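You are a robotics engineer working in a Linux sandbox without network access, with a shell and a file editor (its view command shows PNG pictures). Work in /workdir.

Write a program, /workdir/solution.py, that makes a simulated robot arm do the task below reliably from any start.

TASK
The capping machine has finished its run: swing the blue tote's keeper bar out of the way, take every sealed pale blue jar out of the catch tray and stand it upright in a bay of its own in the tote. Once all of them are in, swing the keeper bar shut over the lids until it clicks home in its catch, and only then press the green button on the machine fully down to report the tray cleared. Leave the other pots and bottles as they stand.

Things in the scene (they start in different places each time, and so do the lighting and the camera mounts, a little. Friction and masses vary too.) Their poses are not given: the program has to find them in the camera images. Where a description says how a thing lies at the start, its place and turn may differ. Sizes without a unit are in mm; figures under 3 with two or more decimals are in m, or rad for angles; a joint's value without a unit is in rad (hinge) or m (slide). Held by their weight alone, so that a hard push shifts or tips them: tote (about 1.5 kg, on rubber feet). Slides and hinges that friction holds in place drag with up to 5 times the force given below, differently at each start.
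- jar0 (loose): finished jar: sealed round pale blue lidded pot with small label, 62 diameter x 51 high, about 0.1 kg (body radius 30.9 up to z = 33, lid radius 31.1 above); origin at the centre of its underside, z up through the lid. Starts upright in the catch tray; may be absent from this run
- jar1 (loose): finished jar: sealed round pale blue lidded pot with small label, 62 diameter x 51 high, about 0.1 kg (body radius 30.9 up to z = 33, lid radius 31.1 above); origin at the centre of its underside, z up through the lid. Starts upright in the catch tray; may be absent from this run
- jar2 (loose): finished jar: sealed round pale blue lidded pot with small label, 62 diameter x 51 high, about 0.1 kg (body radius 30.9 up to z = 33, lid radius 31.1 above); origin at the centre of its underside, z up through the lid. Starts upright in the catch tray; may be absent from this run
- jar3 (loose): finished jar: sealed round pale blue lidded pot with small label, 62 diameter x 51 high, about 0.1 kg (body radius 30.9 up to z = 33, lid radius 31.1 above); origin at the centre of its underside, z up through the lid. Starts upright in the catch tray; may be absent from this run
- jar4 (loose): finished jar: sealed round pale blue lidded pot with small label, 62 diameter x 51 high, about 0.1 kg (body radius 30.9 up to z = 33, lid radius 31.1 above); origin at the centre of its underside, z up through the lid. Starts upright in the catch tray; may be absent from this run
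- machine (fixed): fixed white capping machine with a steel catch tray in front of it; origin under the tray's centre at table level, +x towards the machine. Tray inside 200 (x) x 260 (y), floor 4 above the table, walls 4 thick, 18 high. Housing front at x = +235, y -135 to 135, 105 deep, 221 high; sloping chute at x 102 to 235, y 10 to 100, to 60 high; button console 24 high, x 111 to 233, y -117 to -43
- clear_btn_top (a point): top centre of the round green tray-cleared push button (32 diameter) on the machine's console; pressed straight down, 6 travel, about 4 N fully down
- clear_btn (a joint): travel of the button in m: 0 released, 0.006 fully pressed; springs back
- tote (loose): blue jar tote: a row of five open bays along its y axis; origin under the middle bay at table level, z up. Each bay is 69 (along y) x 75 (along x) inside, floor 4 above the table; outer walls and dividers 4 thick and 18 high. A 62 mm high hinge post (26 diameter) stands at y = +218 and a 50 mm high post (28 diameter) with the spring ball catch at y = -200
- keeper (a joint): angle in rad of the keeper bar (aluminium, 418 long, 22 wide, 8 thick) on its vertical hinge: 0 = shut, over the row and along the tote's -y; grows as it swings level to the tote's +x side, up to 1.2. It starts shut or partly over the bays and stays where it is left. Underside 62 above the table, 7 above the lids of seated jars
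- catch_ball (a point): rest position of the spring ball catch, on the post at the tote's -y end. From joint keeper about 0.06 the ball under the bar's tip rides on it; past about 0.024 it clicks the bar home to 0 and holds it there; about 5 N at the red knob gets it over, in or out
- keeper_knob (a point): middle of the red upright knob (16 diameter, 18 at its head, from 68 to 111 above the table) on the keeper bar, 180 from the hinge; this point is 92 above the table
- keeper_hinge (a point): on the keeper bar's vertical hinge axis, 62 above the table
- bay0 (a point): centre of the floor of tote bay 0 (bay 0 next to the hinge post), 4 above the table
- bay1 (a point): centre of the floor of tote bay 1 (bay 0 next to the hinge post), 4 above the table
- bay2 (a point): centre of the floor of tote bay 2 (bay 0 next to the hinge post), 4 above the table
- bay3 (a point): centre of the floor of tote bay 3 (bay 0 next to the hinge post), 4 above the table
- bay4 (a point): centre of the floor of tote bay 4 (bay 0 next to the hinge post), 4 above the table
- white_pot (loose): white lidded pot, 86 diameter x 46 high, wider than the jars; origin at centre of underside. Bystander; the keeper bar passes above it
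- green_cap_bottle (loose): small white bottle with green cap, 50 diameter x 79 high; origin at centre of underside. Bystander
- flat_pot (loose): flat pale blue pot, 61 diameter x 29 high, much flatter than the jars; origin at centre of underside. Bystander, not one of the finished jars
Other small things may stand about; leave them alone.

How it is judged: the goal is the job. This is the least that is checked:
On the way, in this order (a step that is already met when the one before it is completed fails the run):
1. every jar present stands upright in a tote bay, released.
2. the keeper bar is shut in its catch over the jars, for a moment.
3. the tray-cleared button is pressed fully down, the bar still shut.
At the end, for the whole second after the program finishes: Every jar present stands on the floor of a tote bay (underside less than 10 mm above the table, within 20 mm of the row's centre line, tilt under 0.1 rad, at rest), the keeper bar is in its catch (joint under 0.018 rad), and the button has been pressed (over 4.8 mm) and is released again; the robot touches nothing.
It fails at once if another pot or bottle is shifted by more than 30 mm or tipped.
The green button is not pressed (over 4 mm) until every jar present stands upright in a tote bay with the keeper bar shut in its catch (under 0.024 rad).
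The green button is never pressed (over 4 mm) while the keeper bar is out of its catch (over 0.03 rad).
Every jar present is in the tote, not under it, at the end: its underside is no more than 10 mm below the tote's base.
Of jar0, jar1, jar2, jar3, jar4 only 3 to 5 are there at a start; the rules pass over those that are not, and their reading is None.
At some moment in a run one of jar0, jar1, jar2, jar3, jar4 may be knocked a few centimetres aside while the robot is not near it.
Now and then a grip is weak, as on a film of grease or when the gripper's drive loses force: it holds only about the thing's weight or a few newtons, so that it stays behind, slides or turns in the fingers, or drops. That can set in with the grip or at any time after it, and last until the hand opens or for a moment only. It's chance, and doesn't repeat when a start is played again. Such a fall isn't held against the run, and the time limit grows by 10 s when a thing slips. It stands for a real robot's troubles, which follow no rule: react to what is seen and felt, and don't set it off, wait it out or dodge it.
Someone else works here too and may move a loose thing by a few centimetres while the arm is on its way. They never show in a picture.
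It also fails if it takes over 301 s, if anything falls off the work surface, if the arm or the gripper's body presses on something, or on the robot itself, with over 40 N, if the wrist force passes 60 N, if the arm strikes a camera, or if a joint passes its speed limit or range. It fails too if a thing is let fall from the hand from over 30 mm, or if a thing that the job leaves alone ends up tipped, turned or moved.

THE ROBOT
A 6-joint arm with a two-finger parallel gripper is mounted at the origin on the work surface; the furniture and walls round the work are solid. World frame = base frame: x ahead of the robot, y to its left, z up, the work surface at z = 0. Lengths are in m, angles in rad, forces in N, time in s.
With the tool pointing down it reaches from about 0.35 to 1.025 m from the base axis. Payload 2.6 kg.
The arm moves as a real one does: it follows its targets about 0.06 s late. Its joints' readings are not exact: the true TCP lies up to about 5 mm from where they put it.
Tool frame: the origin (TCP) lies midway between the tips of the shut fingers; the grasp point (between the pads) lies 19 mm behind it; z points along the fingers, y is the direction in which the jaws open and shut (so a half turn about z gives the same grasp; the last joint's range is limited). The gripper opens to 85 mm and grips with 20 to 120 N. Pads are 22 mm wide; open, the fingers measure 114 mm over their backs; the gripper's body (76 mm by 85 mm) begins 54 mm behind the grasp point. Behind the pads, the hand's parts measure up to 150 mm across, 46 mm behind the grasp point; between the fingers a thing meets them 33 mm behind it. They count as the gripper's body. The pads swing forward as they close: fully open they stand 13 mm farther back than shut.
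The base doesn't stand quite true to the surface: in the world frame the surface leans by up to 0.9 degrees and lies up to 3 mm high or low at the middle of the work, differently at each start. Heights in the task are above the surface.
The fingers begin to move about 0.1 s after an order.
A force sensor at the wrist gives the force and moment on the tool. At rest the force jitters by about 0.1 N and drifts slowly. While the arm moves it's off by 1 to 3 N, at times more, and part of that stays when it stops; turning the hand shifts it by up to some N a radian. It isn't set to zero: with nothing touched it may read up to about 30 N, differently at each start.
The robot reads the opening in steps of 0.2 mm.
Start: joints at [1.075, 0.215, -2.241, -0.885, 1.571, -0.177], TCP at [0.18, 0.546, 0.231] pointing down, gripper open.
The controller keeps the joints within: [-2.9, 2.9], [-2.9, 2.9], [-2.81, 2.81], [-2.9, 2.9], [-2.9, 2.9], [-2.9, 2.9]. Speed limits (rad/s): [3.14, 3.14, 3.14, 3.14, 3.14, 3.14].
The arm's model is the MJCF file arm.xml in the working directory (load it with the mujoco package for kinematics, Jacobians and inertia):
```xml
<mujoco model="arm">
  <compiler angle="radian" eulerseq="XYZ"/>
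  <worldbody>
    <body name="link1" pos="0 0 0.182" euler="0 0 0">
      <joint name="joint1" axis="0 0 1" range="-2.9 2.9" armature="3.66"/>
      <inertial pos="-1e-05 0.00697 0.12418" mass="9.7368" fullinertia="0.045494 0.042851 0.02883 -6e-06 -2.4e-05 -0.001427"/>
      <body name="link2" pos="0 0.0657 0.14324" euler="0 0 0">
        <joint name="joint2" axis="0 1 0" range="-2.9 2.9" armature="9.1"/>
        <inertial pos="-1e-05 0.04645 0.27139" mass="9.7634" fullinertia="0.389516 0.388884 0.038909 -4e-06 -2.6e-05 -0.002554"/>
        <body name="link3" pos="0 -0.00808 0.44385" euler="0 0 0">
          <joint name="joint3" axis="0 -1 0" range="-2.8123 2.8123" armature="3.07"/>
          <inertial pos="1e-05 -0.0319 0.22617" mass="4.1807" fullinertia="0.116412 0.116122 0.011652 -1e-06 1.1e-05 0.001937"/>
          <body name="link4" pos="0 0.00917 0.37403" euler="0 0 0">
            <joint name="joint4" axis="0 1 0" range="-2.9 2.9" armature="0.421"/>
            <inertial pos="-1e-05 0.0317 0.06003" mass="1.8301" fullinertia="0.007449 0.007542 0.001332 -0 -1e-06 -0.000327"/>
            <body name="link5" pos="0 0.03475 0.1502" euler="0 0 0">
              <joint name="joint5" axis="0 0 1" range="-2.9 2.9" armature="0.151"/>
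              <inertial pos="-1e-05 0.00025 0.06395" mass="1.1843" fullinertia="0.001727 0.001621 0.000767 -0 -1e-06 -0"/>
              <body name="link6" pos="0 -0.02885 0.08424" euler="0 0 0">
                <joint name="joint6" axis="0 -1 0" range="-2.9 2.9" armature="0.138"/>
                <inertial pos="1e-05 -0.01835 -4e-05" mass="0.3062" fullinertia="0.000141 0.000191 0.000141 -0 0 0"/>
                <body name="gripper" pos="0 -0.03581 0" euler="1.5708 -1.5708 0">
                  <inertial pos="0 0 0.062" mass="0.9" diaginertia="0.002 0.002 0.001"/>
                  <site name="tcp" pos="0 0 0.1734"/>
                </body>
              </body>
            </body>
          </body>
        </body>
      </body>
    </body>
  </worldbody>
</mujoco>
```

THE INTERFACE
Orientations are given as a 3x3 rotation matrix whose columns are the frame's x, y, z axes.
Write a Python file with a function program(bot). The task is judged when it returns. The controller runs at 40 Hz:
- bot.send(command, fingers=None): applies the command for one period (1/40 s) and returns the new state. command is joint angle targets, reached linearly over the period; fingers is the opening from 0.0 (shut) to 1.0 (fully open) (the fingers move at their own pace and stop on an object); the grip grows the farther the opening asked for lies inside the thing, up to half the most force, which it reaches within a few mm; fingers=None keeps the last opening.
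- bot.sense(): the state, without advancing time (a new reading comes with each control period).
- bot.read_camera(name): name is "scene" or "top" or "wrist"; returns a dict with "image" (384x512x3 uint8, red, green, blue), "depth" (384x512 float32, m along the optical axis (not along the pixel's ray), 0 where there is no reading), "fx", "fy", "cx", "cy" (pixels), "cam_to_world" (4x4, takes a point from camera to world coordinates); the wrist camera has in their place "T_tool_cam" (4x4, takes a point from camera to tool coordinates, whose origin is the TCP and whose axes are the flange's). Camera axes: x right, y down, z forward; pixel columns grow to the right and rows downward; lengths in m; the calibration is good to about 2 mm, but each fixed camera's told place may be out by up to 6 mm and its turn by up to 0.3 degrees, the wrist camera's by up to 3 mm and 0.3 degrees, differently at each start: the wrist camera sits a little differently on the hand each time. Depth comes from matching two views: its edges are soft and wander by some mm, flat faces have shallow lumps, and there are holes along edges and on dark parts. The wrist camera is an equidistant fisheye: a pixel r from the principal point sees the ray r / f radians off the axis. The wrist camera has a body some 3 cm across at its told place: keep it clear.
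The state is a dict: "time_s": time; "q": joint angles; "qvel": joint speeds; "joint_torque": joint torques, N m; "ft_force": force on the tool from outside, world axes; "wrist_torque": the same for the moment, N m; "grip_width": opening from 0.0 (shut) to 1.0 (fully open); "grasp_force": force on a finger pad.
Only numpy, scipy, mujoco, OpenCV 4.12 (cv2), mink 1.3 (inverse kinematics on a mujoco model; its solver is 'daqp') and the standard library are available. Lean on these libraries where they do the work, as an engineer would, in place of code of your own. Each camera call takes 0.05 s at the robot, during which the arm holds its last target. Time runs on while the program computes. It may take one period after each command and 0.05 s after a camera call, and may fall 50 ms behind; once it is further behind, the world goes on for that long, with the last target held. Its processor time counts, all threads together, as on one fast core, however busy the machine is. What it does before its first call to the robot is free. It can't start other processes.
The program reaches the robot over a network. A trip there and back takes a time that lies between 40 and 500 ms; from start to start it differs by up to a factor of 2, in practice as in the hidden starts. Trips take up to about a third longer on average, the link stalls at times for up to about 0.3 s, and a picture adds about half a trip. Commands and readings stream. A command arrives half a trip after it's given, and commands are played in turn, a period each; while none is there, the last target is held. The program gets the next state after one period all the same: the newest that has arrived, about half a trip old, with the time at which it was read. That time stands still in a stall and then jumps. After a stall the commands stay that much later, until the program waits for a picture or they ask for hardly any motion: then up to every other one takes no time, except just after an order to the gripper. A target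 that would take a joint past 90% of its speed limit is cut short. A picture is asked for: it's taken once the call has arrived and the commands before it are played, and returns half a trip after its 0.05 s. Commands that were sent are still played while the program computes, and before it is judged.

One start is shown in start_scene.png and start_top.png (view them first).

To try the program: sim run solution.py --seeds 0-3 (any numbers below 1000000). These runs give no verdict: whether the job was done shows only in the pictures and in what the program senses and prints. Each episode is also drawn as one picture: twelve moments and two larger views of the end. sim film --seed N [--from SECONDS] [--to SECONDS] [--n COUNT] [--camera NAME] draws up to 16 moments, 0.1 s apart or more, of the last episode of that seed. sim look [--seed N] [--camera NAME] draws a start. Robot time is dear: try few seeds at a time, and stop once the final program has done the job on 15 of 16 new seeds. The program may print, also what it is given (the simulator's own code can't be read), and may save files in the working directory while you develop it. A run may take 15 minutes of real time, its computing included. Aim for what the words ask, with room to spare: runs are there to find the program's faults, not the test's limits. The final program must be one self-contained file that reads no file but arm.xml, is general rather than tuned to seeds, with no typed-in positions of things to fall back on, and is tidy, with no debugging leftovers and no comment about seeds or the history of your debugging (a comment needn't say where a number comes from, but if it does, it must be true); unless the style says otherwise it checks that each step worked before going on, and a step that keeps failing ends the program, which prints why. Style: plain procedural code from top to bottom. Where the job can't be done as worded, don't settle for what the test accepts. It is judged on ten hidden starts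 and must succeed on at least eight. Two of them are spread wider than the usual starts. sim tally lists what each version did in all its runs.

View /workdir/start_scene.png

View /workdir/start_top.png

```bash
cd /workdir; ls -la; sim --help; sim run --help; sim look --help; sim film --help; nproc; python -V
```

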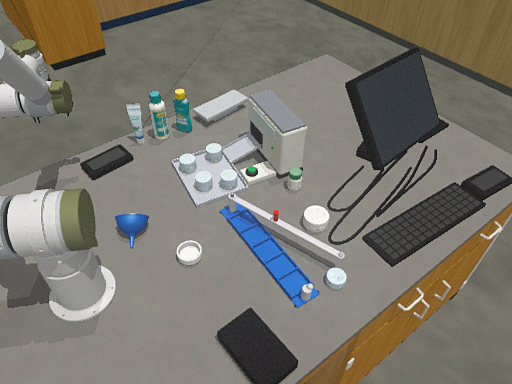

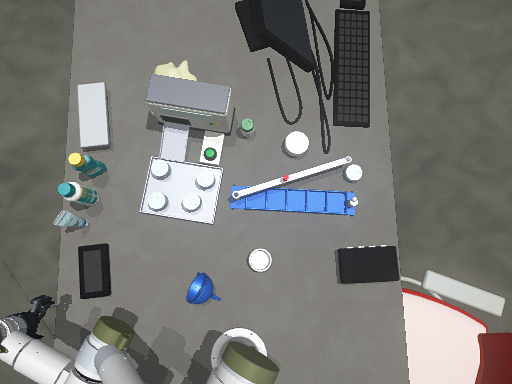

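```text
total 660
drwxr-xr-x  3 agent agent   4096 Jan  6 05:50 .
drwxr-xr-x 23 root  root    4096 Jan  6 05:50 ..
-rw-r--r--  1 agent agent   2092 Jan  1  1970 arm.xml
drwxr-xr-x  2 agent agent   4096 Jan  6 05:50 pics
-rw-r--r--  1 agent agent 350433 Jan  1  1970 start_scene.png
-rw-r--r--  1 agent agent 304180 Jan  1  1970 start_top.png
usage: sim [-h] {run,look,film,tally} ...

positional arguments:
  {run,look,film,tally}

options:
  -h, --help            show this help message and exit
usage: sim run [-h] [--seeds SEEDS] [--film] program

positional arguments:
  program

options:
  -h, --help     show this help message and exit
  --seeds SEEDS
  --film
usage: sim look [-h] [--seed SEED] [--camera CAMERA]

options:
  -h, --help       show this help message and exit
  --seed SEED
  --camera CAMERA
usage: sim film [-h] [--seed SEED] [--from START] [--to STOP] [--n N]
                [--camera CAMERA]

options:
  -h, --help       show this help message and exit
  --seed SEED
  --from START
  --to STOP
  --n N
  --camera CAMERA
4
Python 3.13.15
```

```bash
cd /workdir; for s in 0 1 2 3 4 5 6 7 8 9 10 11; do sim look --seed $s --camera top; done; sim look --seed 0 --camera wrist; ls pics; sim tally
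```

```text
picture: /workdir/pics/look_1.png
picture: /workdir/pics/look_2.png
picture: /workdir/pics/look_3.png
picture: /workdir/pics/look_4.png
picture: /workdir/pics/look_5.png
picture: /workdir/pics/look_6.png
picture: /workdir/pics/look_7.png
picture: /workdir/pics/look_8.png
picture: /workdir/pics/look_9.png
picture: /workdir/pics/look_10.png
picture: /workdir/pics/look_11.png
picture: /workdir/pics/look_12.png
picture: /workdir/pics/look_13.png
look_1.png
look_10.png
look_11.png
look_12.png
look_13.png
look_2.png
look_3.png
look_4.png
look_5.png
look_6.png
look_7.png
look_8.png
look_9.png
no runs yet
```

```bash
cd /workdir; mkdir -p dev; python -c "
import cv2,numpy as np
I=[cv2.imread(f'pics/look_{i}.png') for i in range(1,13)]
print(I[0].shape)
cv2.imwrite('dev/m.png',np.vstack([np.hstack(I[i:i+3]) for i in (0,3,6,9)]))"
```

View /workdir/dev/m.png

View /workdir/pics/look_13.png

```text
(384, 512, 3)
```

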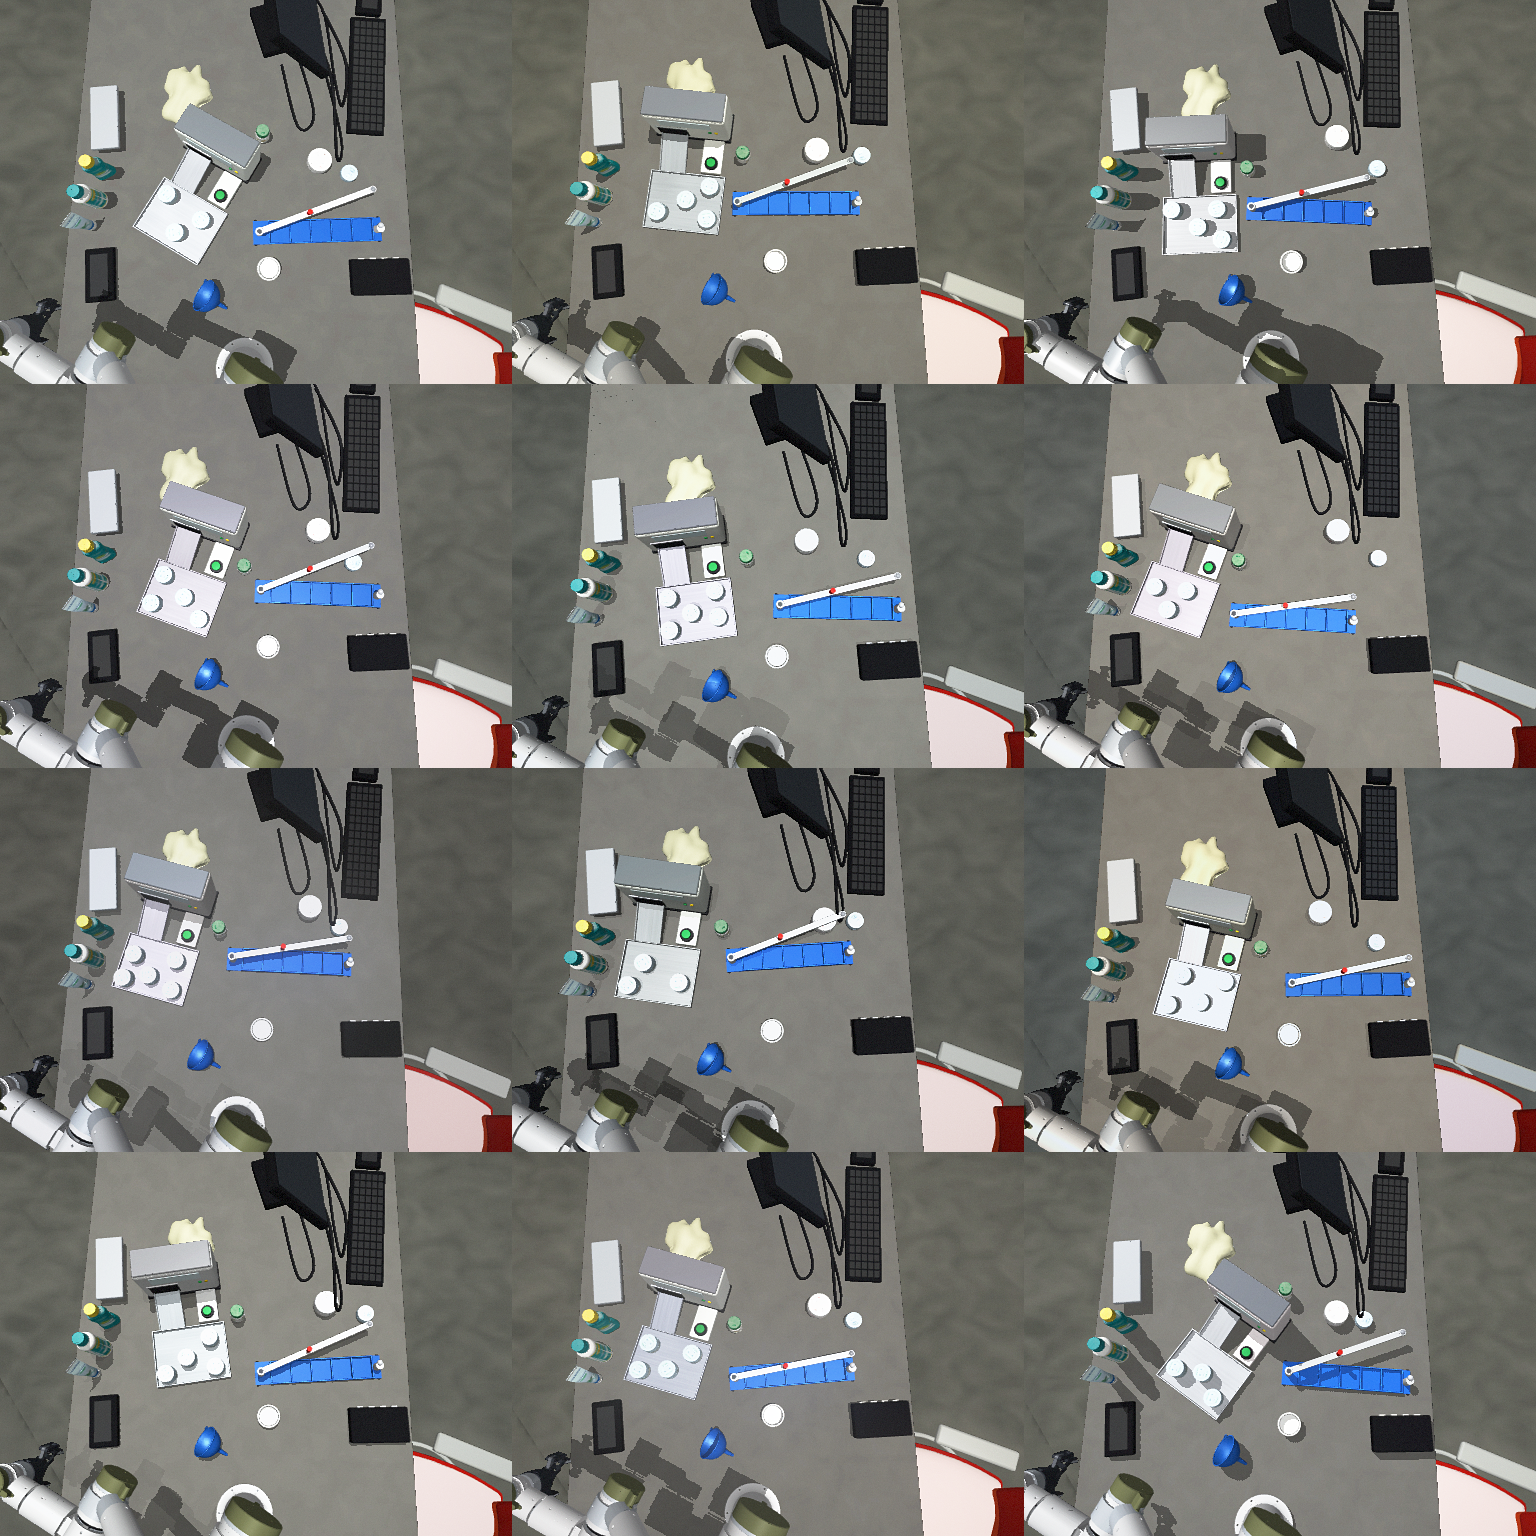

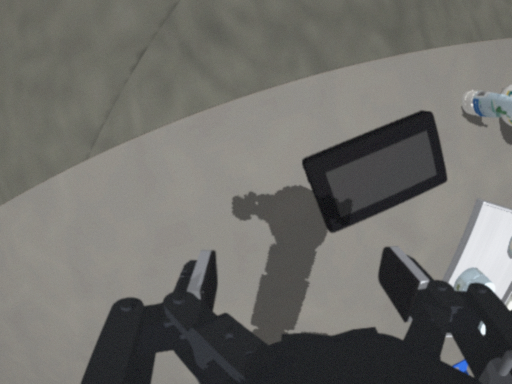

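```bash
cd /workdir; ls . dev; cat > dev/grab.py <<'E'
import pickle, time, numpy as np
def program(bot):
    d={n:bot.read_camera(n) for n in ("top","scene","wrist")}
    s=bot.sense(); d['s']=s
    d['top2']=bot.read_camera('top')
    print(s, bot.sense()['time_s'])
    for n in ("top","scene","wrist"):
        print(n,{k:np.round(v,4) for k,v in d[n].items() if k not in('image','depth')})
    pickle.dump(d,open('/workdir/dev/g_%d.pkl'%int(abs(d['top']['cam_to_world'][0,3])*1e6),'wb'))
E
sim run dev/grab.py --seeds 0-2; ls dev
```

```text
.:
arm.xml
dev
pics
start_scene.png
start_top.png

dev:
m.png
seed 0: ran (1.91 s)
  peaks (forces smoothed over 0.04 s; joint_speed as a share of its limit): {'wrist_N': 1.17, 'joint_speed': 0.0}
  printed:
    {'time_s': 0.4333, 'q': array([ 1.07451512,  0.22114708, -2.24660553, -0.8806221 ,  1.57080131,
           -0.17749902]), 'qvel': array([ 1.90185444e-03, -5.45525979e-03,  5.14715701e-03, -5.29680417e-03,
            2.44482512e-05,  1.15817881e-04]), 'joint_torque': array([-2.73195076e-01, -3.49943664e+01,  2.13817916e+01, -6.48701138e+00,
           -6.22924997e-03,  2.96131732e-02]), 'ft_force': array([  4.15719276,   7.70750953, -14.57798696]), 'wrist_torque': array([ 0.1892354 , -0.25969582, -0.08935286]), 'grasp_force': 0.0, 'grip_width': 0.9988875878220139} 0.575
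    top {'fx': np.float64(383.7537), 'fy': np.float64(383.7537), 'cx': np.float64(257.414), 'cy': np.float64(184.533), 'cam_to_world': array([[ 0.0026, -0.9828,  0.1844,  0.367 ],
           [-1.    , -0.0014,  0.0063, -0.0489],
           [-0.006 , -0.1844, -0.9828,  1.3776],
           [ 0.    ,  0.    ,  0.    ,  1.    ]])}
    scene {'fx': np.float64(417.1315), 'fy': np.float64(417.1315), 'cx': np.float64(252.6815), 'cy': np.float64(193.7981), 'cam_to_world': array([[ 0.7781, -0.4625,  0.425 , -0.0194],
           [-0.6274, -0.5401,  0.5609, -0.8623],
           [-0.0298, -0.7031, -0.7104,  1.0896],
           [ 0.    ,  0.    ,  0.    ,  1.    ]])}
    wrist {'fx': np.float64(297.3186), 'fy': np.float64(297.3186), 'cx': np.float64(255.1013), 'cy': np.float64(195.305), 'T_tool_cam': array([[ 1.300e-03, -9.570e-01, -2.902e-01,  7.340e-02],
           [ 1.000e+00,  1.400e-03,  1.000e-04, -2.060e-02],
           [ 4.000e-04, -2.902e-01,  9.570e-01, -1.431e-01],
           [ 0.000e+00,  0.000e+00,  0.000e+00,  1.000e+00]])}
seed 1: ran (1.86 s)
  peaks (forces smoothed over 0.04 s; joint_speed as a share of its limit): {'wrist_N': 1.17, 'joint_speed': 0.0}
  printed:
    {'time_s': 0.3917, 'q': array([ 1.07458869,  0.22118212, -2.24680729, -0.88050564,  1.57080211,
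           -0.17749729]), 'qvel': array([ 5.73945574e-05,  1.08252865e-03, -2.81115187e-04, -6.80665508e-04,
           -9.39323439e-04,  6.28284794e-04]), 'joint_torque': array([-8.23504600e-01, -3.44341810e+01,  2.16916552e+01, -6.47017393e+00,
            5.76137869e-03, -4.76876178e-02]), 'ft_force': array([ 1.24012671, -8.0723584 , -4.73075616]), 'wrist_torque': array([-0.12177905,  0.02630951, -0.09095525]), 'grasp_force': 0.0, 'grip_width': 0.9988875878220139} 0.5333
    top {'fx': np.float64(383.7537), 'fy': np.float64(383.7537), 'cx': np.float64(257.414), 'cy': np.float64(184.533), 'cam_to_world': array([[-0.019 , -0.9888,  0.1482,  0.3835],
           [-0.9998,  0.0181, -0.0075, -0.0469],
           [ 0.0047, -0.1483, -0.9889,  1.3729],
           [ 0.    ,  0.    ,  0.    ,  1.    ]])}
    scene {'fx': np.float64(417.1315), 'fy': np.float64(417.1315), 'cx': np.float64(252.6815), 'cy': np.float64(193.7981), 'cam_to_world': array([[ 0.7839, -0.4512,  0.4265,  0.0101],
           [-0.6208, -0.5563,  0.5525, -0.8339],
           [-0.012 , -0.6979, -0.7161,  1.104 ],
           [ 0.    ,  0.    ,  0.    ,  1.    ]])}
    wrist {'fx': np.float64(297.3186), 'fy': np.float64(297.3186), 'cx': np.float64(255.1013), 'cy': np.float64(195.305), 'T_tool_cam': array([[ 1.300e-03, -9.570e-01, -2.902e-01,  7.340e-02],
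           [ 1.000e+00,  1.400e-03,  1.000e-04, -2.060e-02],
           [ 4.000e-04, -2.902e-01,  9.570e-01, -1.431e-01],
           [ 0.000e+00,  0.000e+00,  0.000e+00,  1.000e+00]])}
seed 2: ran (1.85 s)
  peaks (forces smoothed over 0.04 s; joint_speed as a share of its limit): {'wrist_N': 0.06, 'joint_speed': 0.0}
  printed:
    {'time_s': 0.3833, 'q': array([ 1.07448351,  0.21500877, -2.24662145, -0.88061522,  1.57079415,
           -0.17749756]), 'qvel': array([-0.0005299 ,  0.00010958, -0.00069853,  0.00085171,  0.00085328,
           -0.00059097]), 'joint_torque': array([-1.27159346e-01, -5.73909974e+01,  2.14951044e+01, -6.46251544e+00,
           -5.07057814e-03, -2.28998288e-02]), 'ft_force': array([ -0.40758619,  -3.08130874, -11.84470463]), 'wrist_torque': array([ 0.10017278,  0.16714421, -0.04412057]), 'grasp_force': 0.0, 'grip_width': 0.9988875878220139} 0.525
    top {'fx': np.float64(383.7537), 'fy': np.float64(383.7537), 'cx': np.float64(257.414), 'cy': np.float64(184.533), 'cam_to_world': array([[-0.029 , -0.9828,  0.1826,  0.349 ],
           [-0.9994,  0.0319,  0.0129, -0.0701],
           [-0.0185, -0.1822, -0.9831,  1.3978],
           [ 0.    ,  0.    ,  0.    ,  1.    ]])}
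    scene {'fx': np.float64(417.1315), 'fy': np.float64(417.1315), 'cx': np.float64(252.6815), 'cy': np.float64(193.7981), 'cam_to_world': array([[ 0.789 , -0.4367,  0.4321, -0.0273],
           [-0.6143, -0.5586,  0.5573, -0.8649],
           [-0.002 , -0.7052, -0.709 ,  1.0914],
           [ 0.    ,  0.    ,  0.    ,  1.    ]])}
    wrist {'fx': np.float64(297.3186), 'fy': np.float64(297.3186), 'cx': np.float64(255.1013), 'cy': np.float64(195.305), 'T_tool_cam': array([[ 1.300e-03, -9.570e-01, -2.902e-01,  7.340e-02],
           [ 1.000e+00,  1.400e-03,  1.000e-04, -2.060e-02],
           [ 4.000e-04, -2.902e-01,  9.570e-01, -1.431e-01],
           [ 0.000e+00,  0.000e+00,  0.000e+00,  1.000e+00]])}
3 run
g_349038.pkl
g_367039.pkl
g_383492.pkl
grab.py
m.png
```

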